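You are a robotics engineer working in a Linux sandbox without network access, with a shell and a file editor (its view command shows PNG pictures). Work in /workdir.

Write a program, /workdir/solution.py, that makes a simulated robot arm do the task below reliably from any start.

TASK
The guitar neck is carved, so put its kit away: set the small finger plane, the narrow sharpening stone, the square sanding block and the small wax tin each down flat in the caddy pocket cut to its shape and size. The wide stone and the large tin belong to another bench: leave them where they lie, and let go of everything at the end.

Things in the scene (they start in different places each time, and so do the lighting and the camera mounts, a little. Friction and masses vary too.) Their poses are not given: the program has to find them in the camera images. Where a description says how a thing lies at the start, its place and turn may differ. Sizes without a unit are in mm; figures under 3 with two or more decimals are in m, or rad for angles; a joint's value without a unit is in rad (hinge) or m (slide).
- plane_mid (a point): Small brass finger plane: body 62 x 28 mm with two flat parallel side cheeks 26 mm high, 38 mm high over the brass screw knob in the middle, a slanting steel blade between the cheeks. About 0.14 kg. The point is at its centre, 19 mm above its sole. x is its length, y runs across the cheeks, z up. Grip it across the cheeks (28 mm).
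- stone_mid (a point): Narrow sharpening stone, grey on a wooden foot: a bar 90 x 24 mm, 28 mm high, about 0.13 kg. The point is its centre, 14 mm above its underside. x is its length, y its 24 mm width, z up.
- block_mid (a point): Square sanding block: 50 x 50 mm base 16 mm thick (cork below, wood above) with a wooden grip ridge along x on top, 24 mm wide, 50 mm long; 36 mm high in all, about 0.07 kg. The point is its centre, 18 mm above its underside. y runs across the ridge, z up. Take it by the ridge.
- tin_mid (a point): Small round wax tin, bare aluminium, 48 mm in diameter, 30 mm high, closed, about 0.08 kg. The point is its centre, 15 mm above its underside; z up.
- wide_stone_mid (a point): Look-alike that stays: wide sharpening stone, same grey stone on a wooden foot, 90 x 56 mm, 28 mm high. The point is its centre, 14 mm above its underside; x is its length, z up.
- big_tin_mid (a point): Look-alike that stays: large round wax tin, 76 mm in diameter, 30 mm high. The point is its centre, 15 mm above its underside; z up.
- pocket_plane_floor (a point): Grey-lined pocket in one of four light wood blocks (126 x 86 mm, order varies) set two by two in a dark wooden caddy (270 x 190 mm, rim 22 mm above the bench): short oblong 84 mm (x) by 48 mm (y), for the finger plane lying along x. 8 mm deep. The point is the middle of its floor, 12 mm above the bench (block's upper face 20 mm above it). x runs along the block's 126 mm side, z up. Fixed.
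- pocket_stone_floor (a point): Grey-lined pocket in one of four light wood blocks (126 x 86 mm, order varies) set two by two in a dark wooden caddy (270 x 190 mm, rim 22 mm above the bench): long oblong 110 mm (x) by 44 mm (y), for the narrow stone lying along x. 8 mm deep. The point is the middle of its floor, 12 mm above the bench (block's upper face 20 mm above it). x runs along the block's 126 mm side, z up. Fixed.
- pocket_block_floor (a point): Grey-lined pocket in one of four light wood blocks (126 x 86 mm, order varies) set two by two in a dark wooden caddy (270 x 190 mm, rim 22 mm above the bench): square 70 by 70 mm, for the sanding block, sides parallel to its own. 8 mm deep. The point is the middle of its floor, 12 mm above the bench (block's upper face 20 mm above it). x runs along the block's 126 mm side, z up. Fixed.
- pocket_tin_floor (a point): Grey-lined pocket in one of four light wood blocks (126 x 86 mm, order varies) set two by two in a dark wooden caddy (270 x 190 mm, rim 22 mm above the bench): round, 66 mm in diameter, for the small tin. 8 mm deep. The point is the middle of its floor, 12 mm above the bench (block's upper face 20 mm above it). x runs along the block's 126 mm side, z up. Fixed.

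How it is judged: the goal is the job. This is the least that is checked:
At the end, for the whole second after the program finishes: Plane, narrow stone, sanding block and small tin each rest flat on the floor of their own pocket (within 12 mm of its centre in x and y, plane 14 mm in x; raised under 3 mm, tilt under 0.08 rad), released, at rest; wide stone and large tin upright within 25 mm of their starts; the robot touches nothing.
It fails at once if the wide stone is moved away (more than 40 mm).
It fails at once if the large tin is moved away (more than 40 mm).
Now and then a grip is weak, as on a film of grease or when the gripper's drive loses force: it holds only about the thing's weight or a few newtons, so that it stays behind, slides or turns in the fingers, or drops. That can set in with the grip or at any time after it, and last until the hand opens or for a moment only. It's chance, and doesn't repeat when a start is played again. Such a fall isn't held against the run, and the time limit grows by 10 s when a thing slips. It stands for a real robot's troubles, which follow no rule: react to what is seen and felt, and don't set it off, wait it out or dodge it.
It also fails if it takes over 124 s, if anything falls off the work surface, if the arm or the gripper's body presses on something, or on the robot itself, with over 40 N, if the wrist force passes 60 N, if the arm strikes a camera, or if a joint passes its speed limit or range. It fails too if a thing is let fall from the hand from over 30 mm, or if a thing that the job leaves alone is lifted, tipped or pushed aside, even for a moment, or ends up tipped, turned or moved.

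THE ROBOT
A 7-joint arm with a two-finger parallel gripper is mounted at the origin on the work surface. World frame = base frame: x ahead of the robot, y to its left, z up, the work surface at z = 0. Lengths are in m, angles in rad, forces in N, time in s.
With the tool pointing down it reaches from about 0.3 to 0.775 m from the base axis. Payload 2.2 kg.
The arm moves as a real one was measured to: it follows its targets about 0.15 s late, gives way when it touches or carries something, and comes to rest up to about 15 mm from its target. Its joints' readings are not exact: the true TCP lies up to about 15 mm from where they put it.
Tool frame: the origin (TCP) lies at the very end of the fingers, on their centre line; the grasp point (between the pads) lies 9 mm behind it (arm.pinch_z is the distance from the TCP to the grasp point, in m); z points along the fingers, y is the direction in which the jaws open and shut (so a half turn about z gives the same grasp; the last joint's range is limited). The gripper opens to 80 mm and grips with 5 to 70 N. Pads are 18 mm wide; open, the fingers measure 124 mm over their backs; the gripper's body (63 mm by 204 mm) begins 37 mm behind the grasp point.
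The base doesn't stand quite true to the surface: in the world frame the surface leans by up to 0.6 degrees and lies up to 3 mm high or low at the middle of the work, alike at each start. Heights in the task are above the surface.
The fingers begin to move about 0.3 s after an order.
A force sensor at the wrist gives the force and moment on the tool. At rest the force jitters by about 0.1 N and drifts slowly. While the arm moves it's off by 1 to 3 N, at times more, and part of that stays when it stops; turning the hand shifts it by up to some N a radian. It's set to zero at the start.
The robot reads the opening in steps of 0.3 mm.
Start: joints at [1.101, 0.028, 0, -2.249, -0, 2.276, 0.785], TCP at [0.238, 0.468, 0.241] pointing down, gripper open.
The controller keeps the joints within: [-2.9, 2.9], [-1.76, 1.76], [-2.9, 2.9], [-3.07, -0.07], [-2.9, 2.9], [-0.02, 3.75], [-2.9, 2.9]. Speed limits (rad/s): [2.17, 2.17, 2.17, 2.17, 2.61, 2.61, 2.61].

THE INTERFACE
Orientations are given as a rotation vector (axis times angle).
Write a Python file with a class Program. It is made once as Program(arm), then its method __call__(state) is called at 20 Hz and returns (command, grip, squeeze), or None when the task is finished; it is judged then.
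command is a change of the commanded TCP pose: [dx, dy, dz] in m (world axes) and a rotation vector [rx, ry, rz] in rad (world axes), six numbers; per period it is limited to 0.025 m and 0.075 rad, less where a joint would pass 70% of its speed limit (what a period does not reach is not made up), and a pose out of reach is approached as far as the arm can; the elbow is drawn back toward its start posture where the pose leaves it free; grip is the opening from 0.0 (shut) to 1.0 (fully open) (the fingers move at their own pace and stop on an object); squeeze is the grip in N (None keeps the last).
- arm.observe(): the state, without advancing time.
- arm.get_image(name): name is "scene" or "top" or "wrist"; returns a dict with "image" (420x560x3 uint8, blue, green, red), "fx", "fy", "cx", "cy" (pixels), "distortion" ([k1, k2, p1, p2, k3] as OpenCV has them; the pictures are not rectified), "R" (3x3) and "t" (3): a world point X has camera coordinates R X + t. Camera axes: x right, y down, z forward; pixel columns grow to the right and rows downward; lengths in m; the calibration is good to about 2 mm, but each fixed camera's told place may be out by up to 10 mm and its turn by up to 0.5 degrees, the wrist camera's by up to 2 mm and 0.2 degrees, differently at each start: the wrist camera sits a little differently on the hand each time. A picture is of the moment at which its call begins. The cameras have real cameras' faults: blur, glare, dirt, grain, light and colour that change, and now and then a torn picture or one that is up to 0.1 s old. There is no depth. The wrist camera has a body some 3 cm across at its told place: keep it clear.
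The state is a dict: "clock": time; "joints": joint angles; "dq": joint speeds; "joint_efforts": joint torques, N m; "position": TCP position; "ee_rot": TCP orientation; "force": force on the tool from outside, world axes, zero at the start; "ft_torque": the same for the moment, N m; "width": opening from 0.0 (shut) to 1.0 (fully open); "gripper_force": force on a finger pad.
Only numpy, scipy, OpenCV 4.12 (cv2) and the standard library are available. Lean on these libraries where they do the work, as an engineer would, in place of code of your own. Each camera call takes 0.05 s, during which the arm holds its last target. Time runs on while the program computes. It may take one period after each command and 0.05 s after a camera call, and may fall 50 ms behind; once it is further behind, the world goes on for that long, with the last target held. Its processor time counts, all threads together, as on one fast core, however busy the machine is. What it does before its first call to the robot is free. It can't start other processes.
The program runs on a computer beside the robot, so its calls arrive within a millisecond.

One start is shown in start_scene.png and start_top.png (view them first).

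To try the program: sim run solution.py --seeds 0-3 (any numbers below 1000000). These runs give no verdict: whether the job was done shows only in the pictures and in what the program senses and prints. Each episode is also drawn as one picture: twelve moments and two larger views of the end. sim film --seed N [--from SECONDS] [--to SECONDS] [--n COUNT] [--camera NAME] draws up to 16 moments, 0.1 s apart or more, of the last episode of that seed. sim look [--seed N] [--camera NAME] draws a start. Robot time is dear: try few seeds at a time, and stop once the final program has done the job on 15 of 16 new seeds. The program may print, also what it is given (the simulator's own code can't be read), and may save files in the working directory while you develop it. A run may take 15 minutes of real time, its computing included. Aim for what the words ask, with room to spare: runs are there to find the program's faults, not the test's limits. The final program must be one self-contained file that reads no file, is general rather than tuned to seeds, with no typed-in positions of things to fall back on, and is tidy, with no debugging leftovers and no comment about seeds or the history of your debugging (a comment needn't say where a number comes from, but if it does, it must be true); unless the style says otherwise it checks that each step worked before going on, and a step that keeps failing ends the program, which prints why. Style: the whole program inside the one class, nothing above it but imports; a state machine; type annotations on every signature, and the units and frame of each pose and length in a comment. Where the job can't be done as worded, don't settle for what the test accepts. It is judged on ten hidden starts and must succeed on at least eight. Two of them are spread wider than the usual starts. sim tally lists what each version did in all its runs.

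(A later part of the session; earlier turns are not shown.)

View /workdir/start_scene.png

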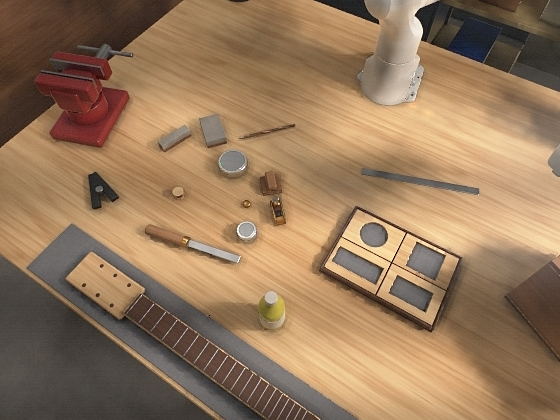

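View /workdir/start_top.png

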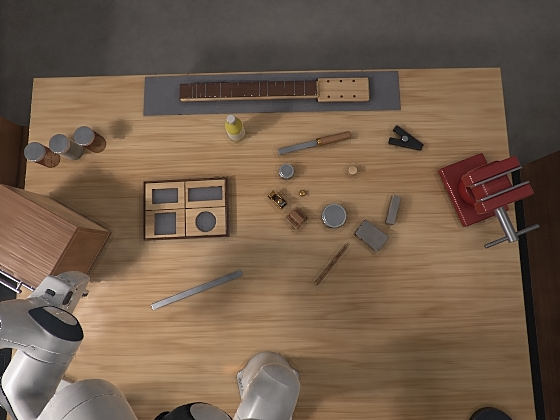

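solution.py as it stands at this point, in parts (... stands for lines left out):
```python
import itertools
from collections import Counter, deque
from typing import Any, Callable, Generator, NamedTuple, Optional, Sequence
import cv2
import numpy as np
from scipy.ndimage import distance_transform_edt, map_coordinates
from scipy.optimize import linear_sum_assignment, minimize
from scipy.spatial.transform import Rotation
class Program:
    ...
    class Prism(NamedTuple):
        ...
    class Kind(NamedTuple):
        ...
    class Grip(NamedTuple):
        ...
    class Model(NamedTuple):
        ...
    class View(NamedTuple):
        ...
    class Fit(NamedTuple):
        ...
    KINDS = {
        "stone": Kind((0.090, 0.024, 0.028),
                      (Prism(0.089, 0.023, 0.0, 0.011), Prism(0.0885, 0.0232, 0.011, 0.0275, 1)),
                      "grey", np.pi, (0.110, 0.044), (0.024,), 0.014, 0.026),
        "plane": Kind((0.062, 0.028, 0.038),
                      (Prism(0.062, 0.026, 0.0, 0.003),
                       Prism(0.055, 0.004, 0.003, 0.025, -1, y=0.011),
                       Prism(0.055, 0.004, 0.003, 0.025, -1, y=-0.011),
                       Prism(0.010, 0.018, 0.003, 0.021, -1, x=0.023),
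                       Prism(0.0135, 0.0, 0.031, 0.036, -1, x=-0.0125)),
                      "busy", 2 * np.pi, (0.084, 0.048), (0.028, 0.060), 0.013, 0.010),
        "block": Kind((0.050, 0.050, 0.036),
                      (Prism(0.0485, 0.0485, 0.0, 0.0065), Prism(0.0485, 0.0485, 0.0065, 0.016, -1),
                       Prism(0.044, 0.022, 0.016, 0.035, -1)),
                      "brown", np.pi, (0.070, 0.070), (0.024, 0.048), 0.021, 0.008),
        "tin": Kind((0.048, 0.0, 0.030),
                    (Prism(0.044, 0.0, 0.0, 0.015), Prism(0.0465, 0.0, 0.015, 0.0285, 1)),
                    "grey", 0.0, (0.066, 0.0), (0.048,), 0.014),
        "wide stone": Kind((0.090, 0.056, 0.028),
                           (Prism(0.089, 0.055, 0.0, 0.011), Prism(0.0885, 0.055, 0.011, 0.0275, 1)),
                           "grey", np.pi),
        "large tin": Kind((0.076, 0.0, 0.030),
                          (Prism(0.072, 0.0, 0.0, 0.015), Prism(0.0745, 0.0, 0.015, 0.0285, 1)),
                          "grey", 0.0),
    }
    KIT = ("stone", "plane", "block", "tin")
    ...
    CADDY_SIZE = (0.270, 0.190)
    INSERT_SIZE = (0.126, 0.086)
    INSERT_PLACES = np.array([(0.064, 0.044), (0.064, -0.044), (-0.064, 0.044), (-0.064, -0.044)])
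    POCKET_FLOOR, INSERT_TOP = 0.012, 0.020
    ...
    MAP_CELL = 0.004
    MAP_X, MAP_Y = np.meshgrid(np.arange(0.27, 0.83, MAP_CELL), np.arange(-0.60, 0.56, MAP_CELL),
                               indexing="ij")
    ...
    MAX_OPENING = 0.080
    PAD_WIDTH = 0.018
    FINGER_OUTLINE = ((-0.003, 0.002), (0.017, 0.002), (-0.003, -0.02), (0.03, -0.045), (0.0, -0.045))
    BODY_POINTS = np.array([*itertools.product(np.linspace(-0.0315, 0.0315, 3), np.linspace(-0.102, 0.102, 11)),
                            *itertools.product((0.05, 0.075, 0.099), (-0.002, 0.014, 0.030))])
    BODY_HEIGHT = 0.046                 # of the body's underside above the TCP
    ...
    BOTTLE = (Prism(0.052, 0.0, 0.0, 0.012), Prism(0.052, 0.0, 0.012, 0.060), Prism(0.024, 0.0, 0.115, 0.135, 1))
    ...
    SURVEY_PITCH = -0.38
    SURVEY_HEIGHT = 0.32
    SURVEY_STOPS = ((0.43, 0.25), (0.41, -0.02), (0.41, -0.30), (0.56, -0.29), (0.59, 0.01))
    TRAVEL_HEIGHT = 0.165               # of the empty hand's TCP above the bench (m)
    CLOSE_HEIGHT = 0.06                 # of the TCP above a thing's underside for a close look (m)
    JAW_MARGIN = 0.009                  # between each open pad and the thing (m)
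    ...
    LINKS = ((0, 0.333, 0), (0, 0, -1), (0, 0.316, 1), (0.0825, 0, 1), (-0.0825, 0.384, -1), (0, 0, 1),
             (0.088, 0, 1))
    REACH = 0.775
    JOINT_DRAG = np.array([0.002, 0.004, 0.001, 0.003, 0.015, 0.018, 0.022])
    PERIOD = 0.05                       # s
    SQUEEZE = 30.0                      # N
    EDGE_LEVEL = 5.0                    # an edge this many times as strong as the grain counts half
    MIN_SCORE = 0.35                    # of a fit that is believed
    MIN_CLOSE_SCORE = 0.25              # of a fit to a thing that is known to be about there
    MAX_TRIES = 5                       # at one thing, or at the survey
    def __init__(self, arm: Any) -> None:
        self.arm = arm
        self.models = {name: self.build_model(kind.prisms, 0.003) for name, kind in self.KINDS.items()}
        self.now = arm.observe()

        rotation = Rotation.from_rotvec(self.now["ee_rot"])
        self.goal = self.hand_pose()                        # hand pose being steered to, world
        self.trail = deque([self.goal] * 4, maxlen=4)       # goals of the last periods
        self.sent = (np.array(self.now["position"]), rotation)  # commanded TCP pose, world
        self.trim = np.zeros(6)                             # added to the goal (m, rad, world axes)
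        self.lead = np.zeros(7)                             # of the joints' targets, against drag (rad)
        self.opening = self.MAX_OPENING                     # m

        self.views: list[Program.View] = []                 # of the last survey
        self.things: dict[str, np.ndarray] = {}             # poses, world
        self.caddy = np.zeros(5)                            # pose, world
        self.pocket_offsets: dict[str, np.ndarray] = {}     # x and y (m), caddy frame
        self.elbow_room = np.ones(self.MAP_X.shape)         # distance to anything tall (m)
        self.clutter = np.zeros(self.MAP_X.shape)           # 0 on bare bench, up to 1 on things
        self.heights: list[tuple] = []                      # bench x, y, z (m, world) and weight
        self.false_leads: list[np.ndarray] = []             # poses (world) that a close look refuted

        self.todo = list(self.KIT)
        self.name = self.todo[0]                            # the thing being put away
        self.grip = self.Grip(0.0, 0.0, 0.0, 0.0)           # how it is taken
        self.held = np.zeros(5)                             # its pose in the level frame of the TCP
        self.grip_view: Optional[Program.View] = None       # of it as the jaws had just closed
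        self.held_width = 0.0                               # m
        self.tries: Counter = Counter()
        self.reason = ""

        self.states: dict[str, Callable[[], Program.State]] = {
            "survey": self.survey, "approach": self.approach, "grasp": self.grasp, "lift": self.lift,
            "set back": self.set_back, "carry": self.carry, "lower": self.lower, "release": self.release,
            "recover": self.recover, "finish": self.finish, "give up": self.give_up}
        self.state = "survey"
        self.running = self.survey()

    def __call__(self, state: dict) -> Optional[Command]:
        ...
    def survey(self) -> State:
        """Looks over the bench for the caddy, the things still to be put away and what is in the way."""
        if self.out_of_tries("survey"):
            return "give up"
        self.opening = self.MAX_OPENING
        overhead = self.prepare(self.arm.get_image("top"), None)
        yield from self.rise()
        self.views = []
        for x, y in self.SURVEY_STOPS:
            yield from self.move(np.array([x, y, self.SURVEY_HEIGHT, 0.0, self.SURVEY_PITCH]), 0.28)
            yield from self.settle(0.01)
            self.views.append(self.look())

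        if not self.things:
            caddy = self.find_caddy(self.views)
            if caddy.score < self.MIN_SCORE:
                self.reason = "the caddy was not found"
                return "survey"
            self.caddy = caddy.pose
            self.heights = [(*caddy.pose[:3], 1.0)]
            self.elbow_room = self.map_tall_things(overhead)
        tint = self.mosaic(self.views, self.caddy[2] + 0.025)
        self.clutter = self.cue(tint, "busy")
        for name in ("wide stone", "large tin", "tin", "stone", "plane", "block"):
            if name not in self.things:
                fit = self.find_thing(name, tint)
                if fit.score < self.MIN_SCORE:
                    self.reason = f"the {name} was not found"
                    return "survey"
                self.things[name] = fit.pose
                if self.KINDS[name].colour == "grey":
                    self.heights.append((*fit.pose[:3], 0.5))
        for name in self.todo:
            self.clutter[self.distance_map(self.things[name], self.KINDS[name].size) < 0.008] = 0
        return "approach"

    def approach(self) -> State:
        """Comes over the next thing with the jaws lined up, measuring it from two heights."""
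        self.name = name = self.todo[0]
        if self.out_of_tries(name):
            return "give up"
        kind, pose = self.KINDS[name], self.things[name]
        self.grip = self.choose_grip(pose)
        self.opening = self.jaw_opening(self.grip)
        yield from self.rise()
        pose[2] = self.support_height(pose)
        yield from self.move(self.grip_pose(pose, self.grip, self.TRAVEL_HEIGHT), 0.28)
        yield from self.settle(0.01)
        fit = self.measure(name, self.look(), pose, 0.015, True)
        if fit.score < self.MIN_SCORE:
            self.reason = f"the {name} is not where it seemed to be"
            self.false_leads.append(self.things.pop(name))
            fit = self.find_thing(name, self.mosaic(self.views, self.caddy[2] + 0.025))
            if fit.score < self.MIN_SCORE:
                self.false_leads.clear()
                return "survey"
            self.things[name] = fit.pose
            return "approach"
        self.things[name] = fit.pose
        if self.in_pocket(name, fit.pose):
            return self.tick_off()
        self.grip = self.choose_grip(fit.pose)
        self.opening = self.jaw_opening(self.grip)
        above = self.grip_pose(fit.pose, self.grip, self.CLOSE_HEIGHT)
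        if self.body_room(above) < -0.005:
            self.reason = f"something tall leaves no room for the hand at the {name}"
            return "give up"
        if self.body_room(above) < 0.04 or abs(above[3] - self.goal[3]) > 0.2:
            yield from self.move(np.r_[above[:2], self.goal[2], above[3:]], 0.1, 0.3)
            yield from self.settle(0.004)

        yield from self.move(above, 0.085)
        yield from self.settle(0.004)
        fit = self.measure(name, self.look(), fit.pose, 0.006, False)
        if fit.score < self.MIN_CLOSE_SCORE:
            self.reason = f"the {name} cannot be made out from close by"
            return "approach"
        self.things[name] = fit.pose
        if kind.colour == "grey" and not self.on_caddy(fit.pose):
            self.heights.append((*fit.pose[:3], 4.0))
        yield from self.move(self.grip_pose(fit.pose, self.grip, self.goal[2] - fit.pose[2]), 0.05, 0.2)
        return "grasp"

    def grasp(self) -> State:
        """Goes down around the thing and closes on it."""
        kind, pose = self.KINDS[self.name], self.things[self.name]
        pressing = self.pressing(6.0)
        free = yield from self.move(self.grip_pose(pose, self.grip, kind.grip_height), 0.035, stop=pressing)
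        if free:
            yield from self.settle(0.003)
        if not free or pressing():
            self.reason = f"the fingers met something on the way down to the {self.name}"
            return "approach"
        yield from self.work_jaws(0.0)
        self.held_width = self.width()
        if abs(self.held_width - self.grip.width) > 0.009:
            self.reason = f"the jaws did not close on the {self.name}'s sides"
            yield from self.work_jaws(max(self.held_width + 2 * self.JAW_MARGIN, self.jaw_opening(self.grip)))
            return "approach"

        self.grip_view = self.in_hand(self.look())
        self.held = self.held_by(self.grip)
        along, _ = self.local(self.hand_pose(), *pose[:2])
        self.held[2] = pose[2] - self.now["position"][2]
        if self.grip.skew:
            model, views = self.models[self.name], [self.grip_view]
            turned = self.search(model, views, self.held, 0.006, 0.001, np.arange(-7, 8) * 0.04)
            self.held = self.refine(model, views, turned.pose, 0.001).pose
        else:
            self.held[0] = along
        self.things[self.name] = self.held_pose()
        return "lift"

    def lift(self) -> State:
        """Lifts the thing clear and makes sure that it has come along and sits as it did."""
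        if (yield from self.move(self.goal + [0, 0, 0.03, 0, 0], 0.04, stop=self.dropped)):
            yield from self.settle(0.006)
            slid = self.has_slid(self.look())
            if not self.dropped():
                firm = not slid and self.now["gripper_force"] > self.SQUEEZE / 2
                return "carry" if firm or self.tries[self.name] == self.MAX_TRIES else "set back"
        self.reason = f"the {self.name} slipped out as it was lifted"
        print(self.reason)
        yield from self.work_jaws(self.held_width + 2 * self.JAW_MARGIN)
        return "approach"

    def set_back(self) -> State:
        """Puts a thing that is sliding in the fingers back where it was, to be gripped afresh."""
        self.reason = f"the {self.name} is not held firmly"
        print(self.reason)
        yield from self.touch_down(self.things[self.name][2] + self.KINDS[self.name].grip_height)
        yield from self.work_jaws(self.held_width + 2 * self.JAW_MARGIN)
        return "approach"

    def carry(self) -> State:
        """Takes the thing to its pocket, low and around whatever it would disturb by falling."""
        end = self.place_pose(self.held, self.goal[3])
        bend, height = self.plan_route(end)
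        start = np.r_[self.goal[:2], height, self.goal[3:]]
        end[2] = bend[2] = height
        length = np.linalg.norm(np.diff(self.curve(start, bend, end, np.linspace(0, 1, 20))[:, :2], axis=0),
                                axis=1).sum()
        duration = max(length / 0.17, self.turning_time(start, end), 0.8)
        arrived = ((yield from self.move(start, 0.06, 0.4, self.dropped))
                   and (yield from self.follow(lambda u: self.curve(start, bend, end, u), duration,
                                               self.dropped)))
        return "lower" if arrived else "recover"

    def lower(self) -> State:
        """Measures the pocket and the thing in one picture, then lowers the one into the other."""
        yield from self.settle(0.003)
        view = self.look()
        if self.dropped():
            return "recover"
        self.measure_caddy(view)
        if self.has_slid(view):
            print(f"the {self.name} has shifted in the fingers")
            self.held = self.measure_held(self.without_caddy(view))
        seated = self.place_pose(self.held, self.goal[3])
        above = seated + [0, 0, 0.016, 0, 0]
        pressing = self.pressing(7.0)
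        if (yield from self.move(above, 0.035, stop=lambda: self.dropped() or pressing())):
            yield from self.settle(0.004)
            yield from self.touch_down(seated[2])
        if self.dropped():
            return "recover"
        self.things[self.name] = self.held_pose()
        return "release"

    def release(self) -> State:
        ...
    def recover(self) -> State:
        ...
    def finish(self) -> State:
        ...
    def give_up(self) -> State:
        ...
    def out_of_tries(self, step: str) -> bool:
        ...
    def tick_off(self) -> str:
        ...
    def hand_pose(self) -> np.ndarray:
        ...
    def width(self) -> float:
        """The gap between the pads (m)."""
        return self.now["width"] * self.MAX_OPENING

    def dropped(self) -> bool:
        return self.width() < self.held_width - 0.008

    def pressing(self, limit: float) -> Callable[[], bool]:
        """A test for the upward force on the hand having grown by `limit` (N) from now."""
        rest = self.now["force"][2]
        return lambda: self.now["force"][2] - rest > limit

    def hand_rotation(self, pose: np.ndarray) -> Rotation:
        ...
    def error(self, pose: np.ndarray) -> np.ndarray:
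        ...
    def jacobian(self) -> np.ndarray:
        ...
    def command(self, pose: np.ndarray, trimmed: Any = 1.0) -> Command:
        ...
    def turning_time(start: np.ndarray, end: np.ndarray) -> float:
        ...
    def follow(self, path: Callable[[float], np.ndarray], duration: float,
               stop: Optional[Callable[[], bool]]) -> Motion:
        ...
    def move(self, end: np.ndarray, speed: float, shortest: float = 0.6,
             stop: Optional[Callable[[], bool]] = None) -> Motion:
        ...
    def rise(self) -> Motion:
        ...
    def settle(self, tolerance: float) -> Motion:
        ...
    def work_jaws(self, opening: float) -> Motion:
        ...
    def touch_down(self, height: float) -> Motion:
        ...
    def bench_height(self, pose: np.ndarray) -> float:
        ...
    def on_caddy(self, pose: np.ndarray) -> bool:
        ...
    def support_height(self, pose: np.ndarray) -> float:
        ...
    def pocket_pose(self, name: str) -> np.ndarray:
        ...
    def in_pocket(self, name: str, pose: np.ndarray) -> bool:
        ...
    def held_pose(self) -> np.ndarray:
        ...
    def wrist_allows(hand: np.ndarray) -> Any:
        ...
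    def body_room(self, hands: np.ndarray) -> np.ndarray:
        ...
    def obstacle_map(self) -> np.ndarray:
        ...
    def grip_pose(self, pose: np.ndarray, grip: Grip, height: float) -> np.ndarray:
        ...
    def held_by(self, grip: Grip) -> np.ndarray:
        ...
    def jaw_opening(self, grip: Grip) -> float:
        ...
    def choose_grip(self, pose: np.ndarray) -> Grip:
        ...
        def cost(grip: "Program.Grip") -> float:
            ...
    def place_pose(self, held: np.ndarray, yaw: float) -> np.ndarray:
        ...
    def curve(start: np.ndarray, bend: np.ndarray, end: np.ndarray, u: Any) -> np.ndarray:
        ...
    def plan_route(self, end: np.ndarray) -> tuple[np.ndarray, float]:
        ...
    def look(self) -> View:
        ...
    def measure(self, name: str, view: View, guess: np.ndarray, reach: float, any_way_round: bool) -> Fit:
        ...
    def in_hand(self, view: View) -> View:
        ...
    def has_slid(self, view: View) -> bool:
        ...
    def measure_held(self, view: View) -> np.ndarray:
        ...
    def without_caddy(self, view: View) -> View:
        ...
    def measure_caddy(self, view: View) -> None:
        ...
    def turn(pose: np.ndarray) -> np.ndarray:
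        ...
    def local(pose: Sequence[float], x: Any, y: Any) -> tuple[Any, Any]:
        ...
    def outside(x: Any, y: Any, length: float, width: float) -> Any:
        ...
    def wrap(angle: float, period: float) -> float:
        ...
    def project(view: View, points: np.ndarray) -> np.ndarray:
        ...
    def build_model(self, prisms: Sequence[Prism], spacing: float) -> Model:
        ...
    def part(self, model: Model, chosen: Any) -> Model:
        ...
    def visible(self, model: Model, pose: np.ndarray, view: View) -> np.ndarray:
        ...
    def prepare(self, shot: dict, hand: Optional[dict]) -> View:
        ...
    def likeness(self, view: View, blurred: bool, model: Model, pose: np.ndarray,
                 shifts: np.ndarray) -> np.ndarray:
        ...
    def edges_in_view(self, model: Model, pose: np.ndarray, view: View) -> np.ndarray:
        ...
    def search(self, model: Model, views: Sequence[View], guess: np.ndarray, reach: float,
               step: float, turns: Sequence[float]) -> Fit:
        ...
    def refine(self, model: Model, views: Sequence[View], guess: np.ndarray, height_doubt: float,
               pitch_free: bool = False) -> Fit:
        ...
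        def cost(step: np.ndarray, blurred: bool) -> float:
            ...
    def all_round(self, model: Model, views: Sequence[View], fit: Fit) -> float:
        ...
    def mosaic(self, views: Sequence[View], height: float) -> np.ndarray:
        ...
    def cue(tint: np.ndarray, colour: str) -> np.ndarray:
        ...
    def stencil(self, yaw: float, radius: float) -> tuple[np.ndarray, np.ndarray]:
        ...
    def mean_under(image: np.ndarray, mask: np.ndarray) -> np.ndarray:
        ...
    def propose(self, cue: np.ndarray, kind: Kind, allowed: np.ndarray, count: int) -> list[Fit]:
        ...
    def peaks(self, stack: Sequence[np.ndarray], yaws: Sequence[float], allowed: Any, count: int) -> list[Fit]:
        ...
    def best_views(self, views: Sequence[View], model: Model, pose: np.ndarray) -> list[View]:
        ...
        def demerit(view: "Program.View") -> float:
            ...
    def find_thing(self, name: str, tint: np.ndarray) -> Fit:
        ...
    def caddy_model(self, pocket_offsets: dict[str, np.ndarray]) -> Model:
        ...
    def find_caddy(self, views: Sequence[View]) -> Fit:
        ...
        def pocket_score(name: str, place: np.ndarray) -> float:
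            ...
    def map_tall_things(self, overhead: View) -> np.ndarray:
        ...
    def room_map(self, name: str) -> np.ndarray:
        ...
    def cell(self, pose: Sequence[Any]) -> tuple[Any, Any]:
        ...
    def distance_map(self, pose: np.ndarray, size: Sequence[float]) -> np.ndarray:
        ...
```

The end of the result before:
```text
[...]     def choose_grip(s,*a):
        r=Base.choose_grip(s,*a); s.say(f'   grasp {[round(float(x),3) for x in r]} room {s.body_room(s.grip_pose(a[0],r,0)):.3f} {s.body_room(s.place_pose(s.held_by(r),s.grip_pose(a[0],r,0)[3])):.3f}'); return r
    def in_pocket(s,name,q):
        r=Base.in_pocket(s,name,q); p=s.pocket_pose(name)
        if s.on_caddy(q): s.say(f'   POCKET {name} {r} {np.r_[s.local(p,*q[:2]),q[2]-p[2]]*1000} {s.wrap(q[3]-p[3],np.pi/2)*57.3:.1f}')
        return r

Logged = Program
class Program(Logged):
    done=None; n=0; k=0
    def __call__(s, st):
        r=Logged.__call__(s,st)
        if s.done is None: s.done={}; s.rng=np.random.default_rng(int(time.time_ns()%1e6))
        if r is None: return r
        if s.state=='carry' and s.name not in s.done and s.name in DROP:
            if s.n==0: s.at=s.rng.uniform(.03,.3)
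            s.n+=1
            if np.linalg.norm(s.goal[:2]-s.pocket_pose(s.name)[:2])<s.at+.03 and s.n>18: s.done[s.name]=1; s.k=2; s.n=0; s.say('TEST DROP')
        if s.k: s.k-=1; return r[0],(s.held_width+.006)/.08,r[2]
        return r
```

```bash
cd /workdir && sed -n 680,735p solution.py
```

```bash
cd /workdir && sed -n 898,1133p solution.py
```

View /workdir/pics/part_1_9.png

```text
    def plan_route(self, end: np.ndarray) -> tuple[np.ndarray, float]:
        """The control pose of the curve to the hand pose `end`, and the TCP's z on it (m, world)."""
        start = self.goal
        hazard = self.obstacle_map() * (self.distance_map(self.caddy, self.CADDY_SIZE) > 0.02)
        for name, pose in self.things.items():
            if name != self.name and self.on_caddy(pose):
                hazard[self.distance_map(pose, self.KINDS[name].size) < 0] = 0.5
        hazard = cv2.GaussianBlur(hazard, (0, 0), 0.025 / self.MAP_CELL)
        shifts = np.array([(x, y, 0, 0, 0) for x in np.arange(-12, 13) * 0.03 for y in np.arange(-6, 7) * 0.04])
        bends = (start + end) / 2 + shifts
        routes = self.curve(start, bends[:, None], end, np.linspace(0, 1, 40))
        x, y = routes[..., 0], routes[..., 1]
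        strides = np.linalg.norm(np.gradient(routes[..., :2], axis=1), axis=2)
        room = self.body_room(routes)
        cramped = np.maximum(0.0, np.minimum(0.03, min(room[0, 0], room[0, -1])) - room)
        reach = np.hypot(x, y)
        astray = (reach < min(0.36, reach[0, 0] - 0.01)) | (reach > max(0.72, reach[0, 0] + 0.005))
        astray |= (y > max(start[1], end[1]) + 0.02) | (y < min(start[1], end[1]) - 0.02)
        cost = (strides * (1 + 12 * hazard[self.cell((x, y))])).sum(axis=1)
        best = (cost + 30 * cramped.max(axis=1) + 2 * cramped.sum(axis=1) + 10 * astray.any(axis=1)).argmin()

        tops = [max(self.bench_height(start), self.caddy[2]) + 0.032]
        for name, pose in self.things.items():
            size = self.KINDS[name].size
            if name != self.name and self.outside(*self.local(pose, x[best], y[best]), *size[:2]).min() < 0.058:
                tops.append(pose[2] + size[2])
        height = max(tops) + 0.014 - self.held[2]
        if room[best].min() < 0.02 and cramped[best].max() > 0.003:
            height = self.caddy[2] + self.BOTTLE[-1].top + 0.02 - self.BODY_HEIGHT
        return bends[best], max(height, start[2])

    # ------------------------------------------------------------------ close looks

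    def look(self) -> View:
        """A view from the wrist camera."""
        self.now = self.arm.observe()
        return self.prepare(self.arm.get_image("wrist"), self.now)

    def measure(self, name: str, view: View, guess: np.ndarray, reach: float, any_way_round: bool) -> Fit:
        """Fits a thing that lies within `reach` (m) of a guessed pose (world)."""
        kind, model, guess = self.KINDS[name], self.models[name], guess.copy()
        turns = np.arange(-4, 5) * 0.05 if kind.period else np.zeros(1)
        if any_way_round and kind.period:
            turns = np.arange(0, kind.period, np.pi / 32)
        if self.on_caddy(guess):
            self.measure_caddy(view)
            view, doubt = self.without_caddy(view), 0.001
            heights = self.caddy[2] + np.array([self.POCKET_FLOOR, self.POCKET_FLOOR + 0.005])
        else:
            heights, doubt = [self.bench_height(guess)], 0.006 if kind.colour == "grey" else 0.0012
        for guess[2] in heights:
            fit = self.refine(model, [view], self.search(model, [view], guess, reach, 0.0015, turns).pose, doubt)
            if self.in_pocket(name, fit.pose):
                break
            doubt = 0.005
        return fit
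```

```text
    def likeness(self, view: View, blurred: bool, model: Model, pose: np.ndarray,
                 shifts: np.ndarray) -> np.ndarray:
        """Mean edge strength along a model's edges, for each shift (m, world) of its pose."""
        matrix = view.projection[:, :3].T
        to_rays = self.turn(pose).T @ matrix
        rays = model.points @ to_rays + pose[:3] @ matrix + view.projection[:, 3]
        slopes = model.tangents @ to_rays
        dx, dy = (slopes[:, :2] - rays[:, :2] / rays[:, 2:] * slopes[:, 2:]).T
        dx, dy = (dx, dy) / (np.hypot(dx, dy) + 1e-9)
        wanted = np.stack([dy * dy - dx * dx, -2 * dx * dy, model.tones * dy, -model.tones * dx], axis=1)
        wanted *= model.weights[:, None] / model.weights.sum()
        rays, moves = rays.astype(np.float32), (shifts @ matrix).astype(np.float32)
        u, v, depth = (moves[:, i, None] + rays[:, i] for i in range(3))
        found = cv2.remap(view.edges[blurred], u / depth, v / depth, cv2.INTER_LINEAR)
        return found.reshape(len(shifts), -1) @ wanted.astype(np.float32).ravel()

    def edges_in_view(self, model: Model, pose: np.ndarray, view: View) -> np.ndarray:
        """Which edge samples are hidden by neither the thing, the fingers nor the picture's border."""
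        pixels = self.project(view, model.points @ self.turn(pose).T + pose[:3])
        return self.visible(model, pose, view) & (cv2.remap(view.clear, pixels[None], None, 0)[0] > 0)

    def search(self, model: Model, views: Sequence[View], guess: np.ndarray, reach: float,
               step: float, turns: Sequence[float]) -> Fit:
        """The best pose on a grid of turns (rad) and level shifts up to `reach` (m); near ones win ties."""
        line = np.arange(-round(reach / step), round(reach / step) + 1) * step
        shifts = np.array([(x, y, 0.0) for x in line for y in line])
        best = self.Fit(guess, -1.0)
        for turn in turns:
            pose = guess + [0, 0, 0, turn, 0]
            scores = np.mean([self.likeness(view, True, self.part(model, self.visible(model, pose, view)),
                                            pose, shifts) for view in views], axis=0)
            scores -= 0.04 * np.sum(shifts ** 2, axis=1) / reach ** 2
            if scores.max() > best.score:
                best = self.Fit(pose + np.r_[shifts[scores.argmax()], 0, 0], float(scores.max()))
        return best

    def refine(self, model: Model, views: Sequence[View], guess: np.ndarray, height_doubt: float,
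               pitch_free: bool = False) -> Fit:
        """Settles a pose on the pictures' edges; its height is in doubt by `height_doubt` (m)."""
        masks = [self.edges_in_view(model, guess, view) for view in views]
        total = sum(mask.sum() for mask in masks)
        if total < 20:
            return self.Fit(guess, 0.0)
        parts = [(view, self.part(model, mask)) for view, mask in zip(views, masks) if mask.any()]
        sight = views[-1].eye - guess[:3]
        yaw_step = 0.0015 / np.abs(model.points[:, 0]).max() if model.prisms[0].width else 0.0
        axes = np.diag([0.0015, 0.0015, 0.0, yaw_step, 0.05])
        axes[2, :3] = sight / sight[2] * height_doubt / 2
        axes = axes[:5 if pitch_free else 4]

        def cost(step: np.ndarray, blurred: bool) -> float:
            pose = guess + step @ axes
            score = sum(self.likeness(view, blurred, part, pose, np.zeros((1, 3)))[0] * len(part.points)
                        for view, part in parts)
            return 0.001 * step[2] ** 2 + 0.0005 * np.sum(step[4:] ** 2) - score / total

        step = np.zeros(len(axes))
        for blurred, size in ((True, 1.0), (False, 0.4)):
            simplex = step + size * np.vstack([np.zeros(len(axes)), np.eye(len(axes))])
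            result = minimize(cost, step, args=(blurred,), method="Nelder-Mead",
                              options={"initial_simplex": simplex, "xatol": 0.08, "fatol": 1e-3, "maxfev": 120})
            step = result.x
        return self.Fit(guess + step @ axes, -float(result.fun))

    def all_round(self, model: Model, views: Sequence[View], fit: Fit) -> float:
        """A fit's score averaged with that of its worst side: a look-alike lacks at least one side."""
        facing = np.rint(np.arctan2(model.tangents[:, 1], model.tangents[:, 0]) / (np.pi / 2)) % 4
        shown = [self.visible(model, fit.pose, view) for view in views]
        sides = [np.mean([self.likeness(view, False, self.part(model, seen & (facing == side)), fit.pose,
                                        np.zeros((1, 3)))[0] for view, seen in zip(views, shown)])
                 for side in range(4)]
        return float(fit.score + min(sides)) / 2

    # ------------------------------------------------------------------ finding things

    def mosaic(self, views: Sequence[View], height: float) -> np.ndarray:
        """The views' tints laid on the bench map at a height (m); steep views count most."""
        points = np.dstack([self.MAP_X, self.MAP_Y, np.full_like(self.MAP_X, height)])
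        tints, weights = 0.0, 1e-4
        for view in views:
            pixels = self.project(view, points)
            slant = np.hypot(self.MAP_X - view.eye[0], self.MAP_Y - view.eye[1]) / view.eye[2]
            weight = cv2.remap(view.clear, pixels, None, cv2.INTER_LINEAR) / (1 + 4 * slant ** 2) ** 2
            tints = tints + cv2.remap(view.tint, pixels, None, cv2.INTER_LINEAR) * weight[..., None]
            weights = weights + weight[..., None]
        return (tints / weights).astype(np.float32)

    @staticmethod
    def cue(tint: np.ndarray, colour: str) -> np.ndarray:
        """How much a tint looks like a colour, 0 to 1 (a little more for deep brown)."""
        grey, red, yellow, bright, busy = np.moveaxis(tint, -1, 0)
        if colour == "grey":
            return np.clip((grey - red - 0.08) / 0.3, 0, 1)
        if colour == "brown":
            return np.clip((red - yellow - 0.02) / 0.15, 0, 2) * np.clip(-bright / 0.15, 0, 1)
        if colour == "busy":
            return np.clip(busy / 0.4, 0, 1)
        return np.clip((yellow - 0.05) / 0.12, 0, 1)

    def stencil(self, yaw: float, radius: float) -> tuple[np.ndarray, np.ndarray]:
        """The x and y (m), in a frame turned by `yaw`, of the map cells within `radius` (m)."""
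        line = np.arange(-round(radius / self.MAP_CELL), round(radius / self.MAP_CELL) + 1) * self.MAP_CELL
        return self.local((0, 0, 0, yaw), line[:, None], line[None, :])

    @staticmethod
    def mean_under(image: np.ndarray, mask: np.ndarray) -> np.ndarray:
        return cv2.filter2D(image, -1, (mask / mask.sum()).astype(np.float32))

    def propose(self, cue: np.ndarray, kind: Kind, allowed: np.ndarray, count: int) -> list[Fit]:
        """The places where a patch of the thing's colour and outline stands out on all four sides."""
        length, width, _ = kind.size
        yaws = np.arange(0, np.pi, np.pi / 16) if width else [0.0]
        stack = []
        for yaw in yaws:
            x, y = self.stencil(yaw, 0.064)
            gap = self.outside(x, y, length, width)
            ring = (gap > 0.004) & (gap < 0.013)
            sides = [ring & (sign * a > 0) & (np.abs(b) < 0.4 * span) for sign in (1, -1)
                     for a, b, span in ((x, y, width or length), (y, x, length))]
            around = np.array([self.mean_under(cue, side) for side in sides])
            stack.append(self.mean_under(cue, gap < 0) - (around.max(axis=0) + around.mean(axis=0)) / 2)
        return self.peaks(stack, yaws, allowed, count)

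    def peaks(self, stack: Sequence[np.ndarray], yaws: Sequence[float], allowed: Any, count: int) -> list[Fit]:
        """The best few poses (world) in score maps, one map for each yaw (rad)."""
        scores, turns = np.where(allowed, np.max(stack, axis=0), -1), np.argmax(stack, axis=0)
        proposals = []
        for _ in range(count):
            cell = np.unravel_index(scores.argmax(), scores.shape)
            x, y = self.MAP_X[cell], self.MAP_Y[cell]
            proposals.append(self.Fit(np.array([x, y, 0, yaws[turns[cell]], 0]), float(scores[cell])))
            scores[np.hypot(self.MAP_X - x, self.MAP_Y - y) < 0.03] = -1
        return proposals

    def best_views(self, views: Sequence[View], model: Model, pose: np.ndarray) -> list[View]:
        """The two views that show a thing most fully and most nearly from above."""
        def demerit(view: "Program.View") -> float:
            shown = self.edges_in_view(model, pose, view).sum() / self.visible(model, pose, view).sum()
            return float(np.linalg.norm(view.eye[:2] - pose[:2])) - shown

        first, *others = sorted(views, key=demerit)
        return [view for view in others[:1] if demerit(view) < -0.55] + [first]

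    def find_thing(self, name: str, tint: np.ndarray) -> Fit:
        """Colour proposes places on the map, and the thing's edges decide among them."""
        kind, model = self.KINDS[name], self.models[name]
        plain = kind.colour == "grey"
        turns = np.arange(-3, 4) * 0.07 if plain else np.arange(0, kind.period, np.pi / 20)
        allowed = self.room_map(name) & (self.distance_map(self.caddy, self.CADDY_SIZE) > 0.018)
        allowed &= (self.elbow_room > 0.01) & (np.hypot(self.MAP_X, self.MAP_Y) < self.REACH + 0.01)
        fits = []
        for guess, colour_score in self.propose(self.cue(tint, kind.colour), kind, allowed, 3 if plain else 5):
            guess[2] = self.bench_height(guess)
            near = self.best_views(self.views, model, guess)
            pose = self.search(model, near[-1:], guess, 0.0125, 0.0025, turns if kind.period else [0.0]).pose
            fit = self.refine(model, near, pose, 0.006)
            fits.append(self.Fit(fit.pose, self.all_round(model, near, fit) + min(colour_score, 1.0) / 3))
        return max(fits, key=lambda fit: fit.score)

    def caddy_model(self, pocket_offsets: dict[str, np.ndarray]) -> Model:
        """The caddy's rim and inserts, with the pockets whose x and y (m, caddy frame) are given."""
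        prisms = [self.Prism(*self.CADDY_SIZE, 0.0, self.INSERT_TOP)]
        prisms += [self.Prism(*self.INSERT_SIZE, 0.0, self.INSERT_TOP, 0, *place) for place in self.INSERT_PLACES]
        prisms += [self.Prism(*self.KINDS[name].pocket, self.POCKET_FLOOR, self.INSERT_TOP, 1, *place, True)
                   for name, place in pocket_offsets.items()]
        model = self.build_model(prisms, 0.006)
        return self.part(model, model.points[:, 2] > 0)

    def find_caddy(self, views: Sequence[View]) -> Fit:
        """Finds four grey patches set two by two, fits the caddy's edges and tells which pocket is which."""
        tint = self.mosaic(views, self.INSERT_TOP)
        grey = np.clip(tint[..., 0] - tint[..., 1], -0.1, 0.4)
        yaws, stack = np.arange(0, np.pi, np.pi / 40), []
        for yaw in yaws:
            x, y = self.stencil(yaw, 0.08)
            wood = (self.outside(x, y, *self.INSERT_SIZE) < 0) & (self.outside(x, y, 0.112, 0.072) > 0)
            patch = self.mean_under(grey, self.outside(x, y, 0.056, 0.042) < 0) - self.mean_under(grey, wood)
            shifts = np.rint(self.INSERT_PLACES @ self.turn([0, 0, 0, yaw, 0])[:2, :2].T / self.MAP_CELL)
            four = np.array([np.roll(patch, -shift.astype(int), axis=(0, 1)) for shift in shifts])
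            stack.append(four.min(axis=0) + four.mean(axis=0))

        frame, fits = self.caddy_model({}), []
        for guess, _ in self.peaks(stack, yaws, True, 2):
            near = self.best_views(views, frame, guess)
            pose = max((self.search(frame, near[-1:], guess + [0, 0, z, 0, 0], 0.012, 0.002, np.arange(-5, 6) * 0.015)
                        for z in (-0.012, -0.004, 0.004, 0.012)), key=lambda fit: fit.score).pose
            fits.append((self.refine(frame, near, pose, 0.01), near))
        (pose, _), near = max(fits, key=lambda pair: pair[0].score)

        def pocket_score(name: str, place: np.ndarray) -> float:
            model = self.caddy_model({name: place})
            return self.search(self.part(model, model.tones > 0), near, pose, 0.002, 0.001, [0.0]).score

        scores = [[pocket_score(name, place) for place in self.INSERT_PLACES] for name in self.KIT]
        order = linear_sum_assignment(scores, maximize=True)[1]
        self.pocket_offsets = dict(zip(self.KIT, self.INSERT_PLACES[order]))
        self.models["caddy"] = self.caddy_model(self.pocket_offsets)
        return self.refine(self.models["caddy"], near, pose, 0.01)

    def map_tall_things(self, overhead: View) -> np.ndarray:
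        """Each map cell's distance (m) from the yellow bottle and from the furniture at the map's ends."""
        tint = self.mosaic(self.views, self.caddy[2] + 0.02)
        beyond = (self.MAP_Y > self.caddy[1]) & (self.distance_map(self.caddy, self.CADDY_SIZE) > 0.02)
        furniture = (tint[..., 1] > 0.28) | (beyond & (self.cue(tint, "brown") > 0.15))
        furniture = cv2.morphologyEx(furniture.astype(np.uint8), cv2.MORPH_OPEN, np.ones((3, 3), np.uint8))
        labels = cv2.connectedComponents(furniture)[1]
        big = np.isin(labels, np.setdiff1d(np.hstack([labels[:, :4], labels[:, -4:]]), 0))
        room = distance_transform_edt(~big) * self.MAP_CELL if big.any() else np.ones_like(self.MAP_X)

        yellow = self.cue(self.mosaic([overhead] + self.views, 0.09), "yellow")
        blobs = self.mean_under(yellow, np.hypot(*self.stencil(0.0, 0.028)) < 0.028)
        (guess, score), = self.peaks([blobs], [0.0], True, 1)
        if score < 0.2:
            return room
        guess[2] = self.caddy[2]
        model = self.build_model(self.BOTTLE, 0.003)
        near = self.best_views(self.views, model, guess)
        pose = self.refine(model, near, self.search(model, near, guess, 0.03, 0.002, [0.0]).pose, 0.003).pose
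        return np.minimum(room, self.distance_map(pose, (self.BOTTLE[0].length, 0.0)))

    def room_map(self, name: str) -> np.ndarray:
        """The map cells where a thing's middle can be: clear of other things and of false leads."""
        gaps = [self.distance_map(pose, self.KINDS[other].size)
                for other, pose in self.things.items() if other != name]
        gaps += [self.distance_map(pose, (0.04, 0.0)) for pose in self.false_leads]
        return np.min(gaps + [np.ones_like(self.MAP_X)], axis=0) > 0.010

    def cell(self, pose: Sequence[Any]) -> tuple[Any, Any]:
        """The map's row and column nearest to a pose's x and y (m, world)."""
        row, column = (np.clip(np.rint((value - grid[0, 0]) / self.MAP_CELL).astype(int), 0, count - 1)
                       for value, grid, count in zip(pose, (self.MAP_X, self.MAP_Y), self.MAP_X.shape))
        return row, column

    def distance_map(self, pose: np.ndarray, size: Sequence[float]) -> np.ndarray:
        """How far (m) each map cell lies outside a thing's outline."""
        return self.outside(*self.local(pose, self.MAP_X, self.MAP_Y), size[0], size[1])
```

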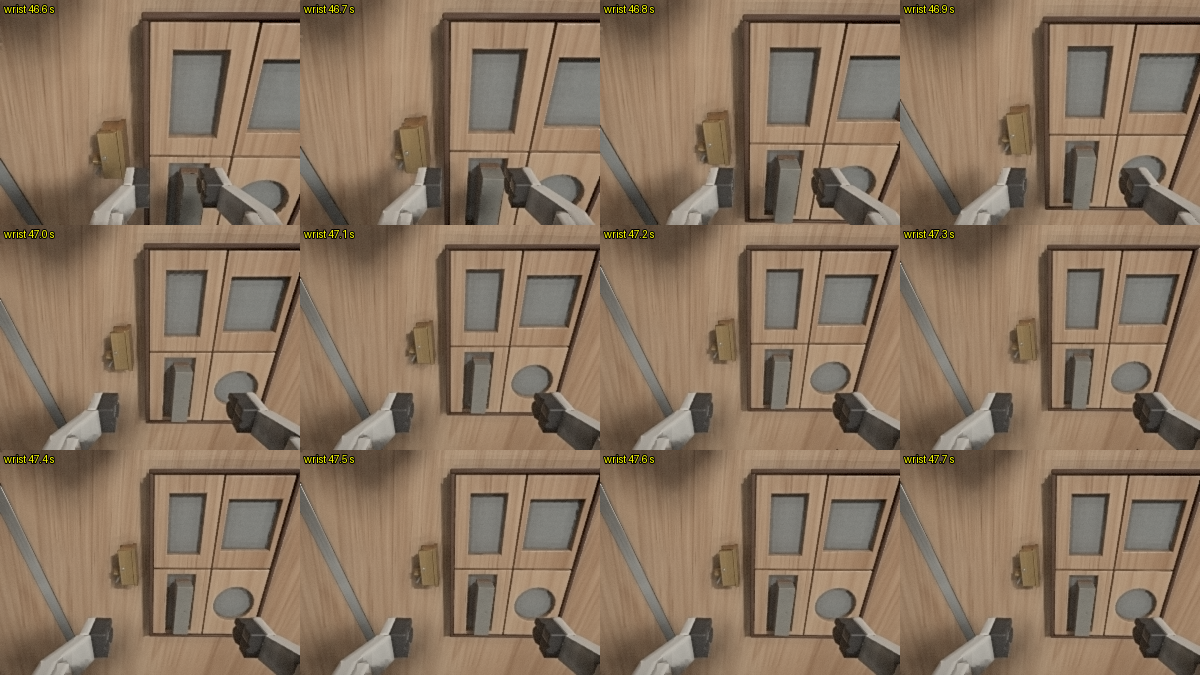

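```bash
cd /workdir && cp solution.py dev/v_ctx1.py && python3 - <<'E'
exec(open('dev/ed.py').read())
# order
rep('''            self.clutter[self.distance_map(self.things[name], self.KINDS[name].size) < 0.008] = 0
        return "approach"
''','''            self.clutter[self.distance_map(self.things[name], self.KINDS[name].size) < 0.008] = 0

        # The farthest pockets are filled first, so that nothing is carried over what is put away.
        middle = np.mean([self.things[name][:2] for name in self.todo], axis=0)
        self.todo.sort(key=lambda name: -np.linalg.norm(self.pocket_pose(name)[:2] - middle))
        return "approach"
''')
rep('''        hazard = self.obstacle_map() * (self.distance_map(self.caddy, self.CADDY_SIZE) > 0.02)
''','''        from_caddy = self.distance_map(self.caddy, self.CADDY_SIZE)
        hazard = self.obstacle_map() * (from_caddy > 0.02)
        hazard[np.abs(from_caddy) < 0.012] = 0.5
''')
rep("length / 0.17","length / 0.15")
# pull
rep('''               step: float, turns: Sequence[float]) -> Fit:
        """The best pose on a grid of turns (rad) and level shifts up to `reach` (m); near ones win ties."""''',
'''               step: float, turns: Sequence[float], trust: float = 0.04) -> Fit:
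        """The best pose on a grid of turns (rad) and level shifts; one of `reach` (m) costs `trust`."""''')
rep("scores -= 0.04 * np.sum","scores -= trust * np.sum")
rep('''            fit = self.refine(model, [view], self.search(model, [view], guess, reach, 0.0015, turns).pose, doubt)
''','''            rough = self.search(model, [view], guess, reach, 0.0015, turns, 0.04 if any_way_round else 0.12)
            fit = self.refine(model, [view], rough.pose, doubt)
''')
rep('''        self.things[name] = fit.pose
        if self.in_pocket(name, fit.pose):
            return self.tick_off()
        self.grip = self.choose_grip(fit.pose)
''','''        fit.pose[3] = self.wrap(fit.pose[3], 2 * np.pi)
        self.things[name] = fit.pose
        if self.in_pocket(name, fit.pose):
            return self.tick_off()
        self.grip = self.choose_grip(fit.pose)
''')
rep('''        self.things[name] = fit.pose
        if kind.colour == "grey" and not''','''        self.things[name] = fit.pose
        if self.in_pocket(name, fit.pose):
            return self.tick_off()
        if kind.colour == "grey" and not''')
rep("(0.028, 0.060)","(0.028, 0.058)")
rep('''        if abs(self.held_width - self.grip.width) > 0.009:
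            self.reason = f"the jaws did not close on the {self.name}'s sides"
''','''        leeway = 0.003 if self.grip.width == kind.grip_widths[0] and not self.grip.skew else 0.007
        if abs(self.held_width - self.grip.width) > leeway:
            self.reason = f"the jaws did not close on the {self.name}'s sides; it may have fallen over"
''')
between('''    def lift(self) -> State:''','''    def lower(self)''','''    def lift(self) -> State:
        """Lifts the thing clear and makes sure that it has come along and sits as it did."""
        firm = yield from self.move(self.goal + [0, 0, 0.03, 0, 0], 0.04, stop=self.weak)
        if firm:
            yield from self.settle(0.006)
            firm = not self.has_slid(self.look()) and not self.weak()
        if not self.dropped():
            return "carry" if firm or self.tries[self.name] == self.MAX_TRIES else "set down"
        self.reason = f"the {self.name} slipped out as it was lifted"
        print(self.reason)
        yield from self.work_jaws(self.held_width + 2 * self.JAW_MARGIN)
        return "approach"

    def set_down(self) -> State:
        """Puts a thing that is sliding in the fingers down on the spot, to be gripped afresh."""
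        self.reason = f"the {self.name} is not held firmly"
        print(self.reason)
        height = self.things[self.name][2] - self.held[2]
        pressing = self.pressing(7.0)
        if self.goal[2] > height + 0.016:
            yield from self.move(np.r_[self.goal[:2], height + 0.014, self.goal[3:]], 0.07, 0.3, pressing)
        if not pressing():
            yield from self.touch_down(height)
        if self.dropped():
            return "recover"
        self.things[self.name] = self.held_pose()
        yield from self.work_jaws(self.held_width + 2 * self.JAW_MARGIN)
        return "approach"

    def carry(self) -> State:
        """Takes the thing to its pocket, low and around whatever it would disturb by falling."""
        end = self.place_pose(self.held, self.goal[3])
        bend, height = self.plan_route(end)
        start = np.r_[self.goal[:2], height, self.goal[3:]]
        end[2] = bend[2] = height
        points = self.curve(start, bend, end, np.linspace(0, 1, 20))[:, :2]
        length = np.linalg.norm(np.diff(points, axis=0), axis=1).sum()
        duration = max(length / 0.15, self.turning_time(start, end), 0.8)
        taken = (self.obstacle_map() > 0.4) | (self.distance_map(self.caddy, self.CADDY_SIZE) < 0)
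        bare = distance_transform_edt(~taken) * self.MAP_CELL > self.KINDS[self.name].size[0] / 2 + 0.02

        def trouble() -> bool:
            return self.dropped() or (self.weak() and self.tries[self.name] < self.MAX_TRIES
                                      and bare[self.cell(self.goal)] and self.body_room(self.goal) > 0.02)

        if ((yield from self.move(start, 0.06, 0.4, trouble))
                and (yield from self.follow(lambda u: self.curve(start, bend, end, u), duration, trouble))):
            return "lower"
        self.things[self.name][2] = self.bench_height(self.goal)
        return "recover" if self.dropped() else "set down"

''')
rep('"set back": self.set_back','"set down": self.set_down')
rep('''    def pressing(self, limit''','''    def weak(self) -> bool:
        """Whether the pads have lost much of their force, or the thing altogether."""
        return self.now["gripper_force"] < self.SQUEEZE / 2 or self.dropped()

    def pressing(self, limit''')
save()
E
python3 - <<'E'
import pickle,glob,numpy as np
for f in sorted(glob.glob('/workdir/data/run_*.pkl')):
    r=pickle.load(open(f,'rb')); L=r.get('log') or []
    if not L or 'state' not in L[0]: continue
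    out={}
    for l in L:
        if l['state'] in('lift','carry','lower'): out.setdefault((l['thing'],l['state']),[]).append(l['gripper_force'])
    print(f[-14:],{k[0][:2]+k[1][:2]:round(min(v)) for k,v in out.items()})
E
```

```text
0898342071.pkl {'stli': 30, 'stca': 29, 'stlo': 29}
2369850263.pkl {'stli': 30, 'stca': 30, 'stlo': 30, 'plli': 30, 'plca': 30, 'pllo': 30, 'blli': 30, 'blca': 30, 'bllo': 30, 'tili': 30, 'tica': 30, 'tilo': 30}
7872656914.pkl {}
6709049501.pkl {'stli': 0, 'stca': 30, 'stlo': 30, 'plli': 30, 'plca': 30, 'pllo': 30, 'blli': 30, 'blca': 30, 'bllo': 30, 'tili': 30, 'tica': 30, 'tilo': 30}
8712293025.pkl {'stli': 30, 'stca': 30, 'stlo': 30, 'plli': 30, 'plca': 30, 'pllo': 30, 'blli': 26, 'blca': 26, 'bllo': 26, 'tili': 30, 'tica': 30, 'tilo': 30}
2644364765.pkl {'stli': 30, 'stca': 30, 'stlo': 30, 'plli': 30, 'plca': 30, 'pllo': 30, 'blli': 30, 'blca': 30, 'bllo': 30, 'tili': 30, 'tica': 30, 'tilo': 30}
4751455076.pkl {'stli': 30, 'stca': 30, 'stlo': 30, 'plli': 30, 'plca': 30, 'pllo': 30, 'blli': 30, 'blca': 30, 'bllo': 30, 'tili': 30, 'tica': 30, 'tilo': 30}
3323556583.pkl {'stli': 30, 'stca': 30, 'stlo': 30, 'plli': 30, 'plca': 30, 'pllo': 30, 'blli': 30, 'blca': 30, 'bllo': 30, 'tili': 30, 'tica': 30, 'tilo': 30}
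7863541807.pkl {'stli': 0, 'stca': 30, 'stlo': 30, 'plli': 30, 'plca': 30, 'pllo': 30, 'blli': 30, 'blca': 30, 'bllo': 30, 'tili': 30, 'tica': 30, 'tilo': 30}
1848727503.pkl {'stli': 26, 'stca': 26, 'stlo': 26, 'plli': 30, 'plca': 30, 'pllo': 30, 'blli': 30, 'blca': 30, 'bllo': 30, 'tili': 8, 'tica': 30, 'tilo': 30}
7005187217.pkl {'stli': 30, 'stca': 0, 'stlo': 30, 'plli': 30, 'plca': 0}
1117784778.pkl {'stli': 30, 'stca': 30, 'stlo': 0, 'plli': 26, 'plca': 0, 'pllo': 26}
```

```bash
cd /workdir && python3 - <<'E'
exec(open('dev/ed.py').read())
rep('''        self.opening = self.MAX_OPENING
        yield from self.move(np.r_[spot[:2], self.goal[2], self.goal[3:]], 0.1, 0.4)
        yield from self.rise()
        yield from self.settle(0.004)
''','''        self.opening = self.jaw_opening(self.grip)
        yield from self.move(np.r_[spot[:2], self.goal[2], self.goal[3:]], 0.1, 0.4)
        yield from self.rise()
        yield from self.work_jaws(self.MAX_OPENING)
''')
save()
E
cat > dev/drop2.py <<'E'

Logged = Program
class Program(Logged):
    done=None; n=0; k=0; soft=False
    def __call__(s, st):
        r=Logged.__call__(s,st)
        if s.done is None: s.done={}; s.rng=np.random.default_rng(int(time.time_ns()%1e6))
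        if r is None: return r
        if s.state=='carry' and s.name not in s.done:
            if s.n==0: s.at=s.rng.uniform(.03,.3) if s.name in DROP else .4
            s.n+=1
            if np.linalg.norm(s.goal[:2]-s.pocket_pose(s.name)[:2])<s.at+.03 and s.n>18:
                s.done[s.name]=1; s.n=0
                if s.name in DROP: s.k=2; s.say('TEST DROP')
                elif s.name in SOFT: s.soft=True; s.say('TEST SOFT')
        if r[1]>0: s.soft=False
        if s.soft: return r[0],r[1],5.0
        if s.k: s.k-=1; return r[0],(s.held_width+.006)/.08,r[2]
        return r
E
(cat solution.py dev/wrap.py; echo "DROP=('block','tin'); SOFT=('plane',)"; cat dev/drop2.py) > dev/dropper.py; sim run dev/dropper.py --seeds 10,11
```

```text
seed 10: ran (111.64 s, 3.54 s of it while the program computed)
  peaks (forces smoothed over 0.04 s; joint_speed as a share of its limit): {'wrist_N': 5.64, 'joint_speed': 0.58}
  printed:
    the block was lost on the way to its pocket
    the plane is not held firmly
    the tin is not held firmly
    the tin was lost on the way to its pocket
    the kit is put away
    data/run_1799223172391445722.pkl {'survey': 1, 'block': 2, 'plane': 2, 'tin': 2, 'stone': 1}
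seed 11: ran (134.51 s, 3.61 s of it while the program computed)
  peaks (forces smoothed over 0.04 s; joint_speed as a share of its limit): {'wrist_N': 5.78, 'joint_speed': 0.58}
  printed:
    the tin was lost on the way to its pocket
    the tin is not held firmly
    the tin is not held firmly
    the plane is not held firmly
    the block was lost on the way to its pocket
    data/run_1799223190835575648.pkl {'survey': 1, 'tin': 4, 'plane': 2, 'stone': 1, 'block': 2}
    data/run_1799223190835575648.pkl {'survey': 1, 'tin': 4, 'plane': 2, 'stone': 1, 'block': 2}
    data/run_1799223190835575648.pkl {'survey': 1, 'tin': 4, 'plane': 2, 'stone': 1, 'block': 2}
    data/run_1799223190835575648.pkl {'survey': 1, 'tin': 4, 'plane': 2, 'stone': 1, 'block': 2}
    data/run_1799223190835575648.pkl {'survey': 1, 'tin': 4, 'plane': 2, 'stone': 1, 'block': 2}
    data/run_1799223190835575648.pkl {'survey': 1, 'tin': 4, 'plane': 2, 'stone': 1, 'block': 2}
    data/run_1799223190835575648.pkl {'survey': 1, 'tin': 4, 'plane': 2, 'stone': 1, 'block': 2}
    data/run_1799223190835575648.pkl {'survey': 1, 'tin': 4, 'plane': 2, 'stone': 1, 'block': 2}
    data/run_1799223190835575648.pkl {'survey': 1, 'tin': 4, 'plane': 2, 'stone': 1, 'block': 2}
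    data/run_1799223190835575648.pkl {'survey': 1, 'tin': 4, 'plane': 2, 'stone': 1, 'block': 2}
    the kit is put away
    data/run_1799223190835575648.pkl {'survey': 1, 'tin': 4, 'plane': 2, 'stone': 1, 'block': 2}
seed 10 drawn, picture: /workdir/pics/film_26_10.png
seed 11 drawn, picture: /workdir/pics/film_26_11.png
2 run
```

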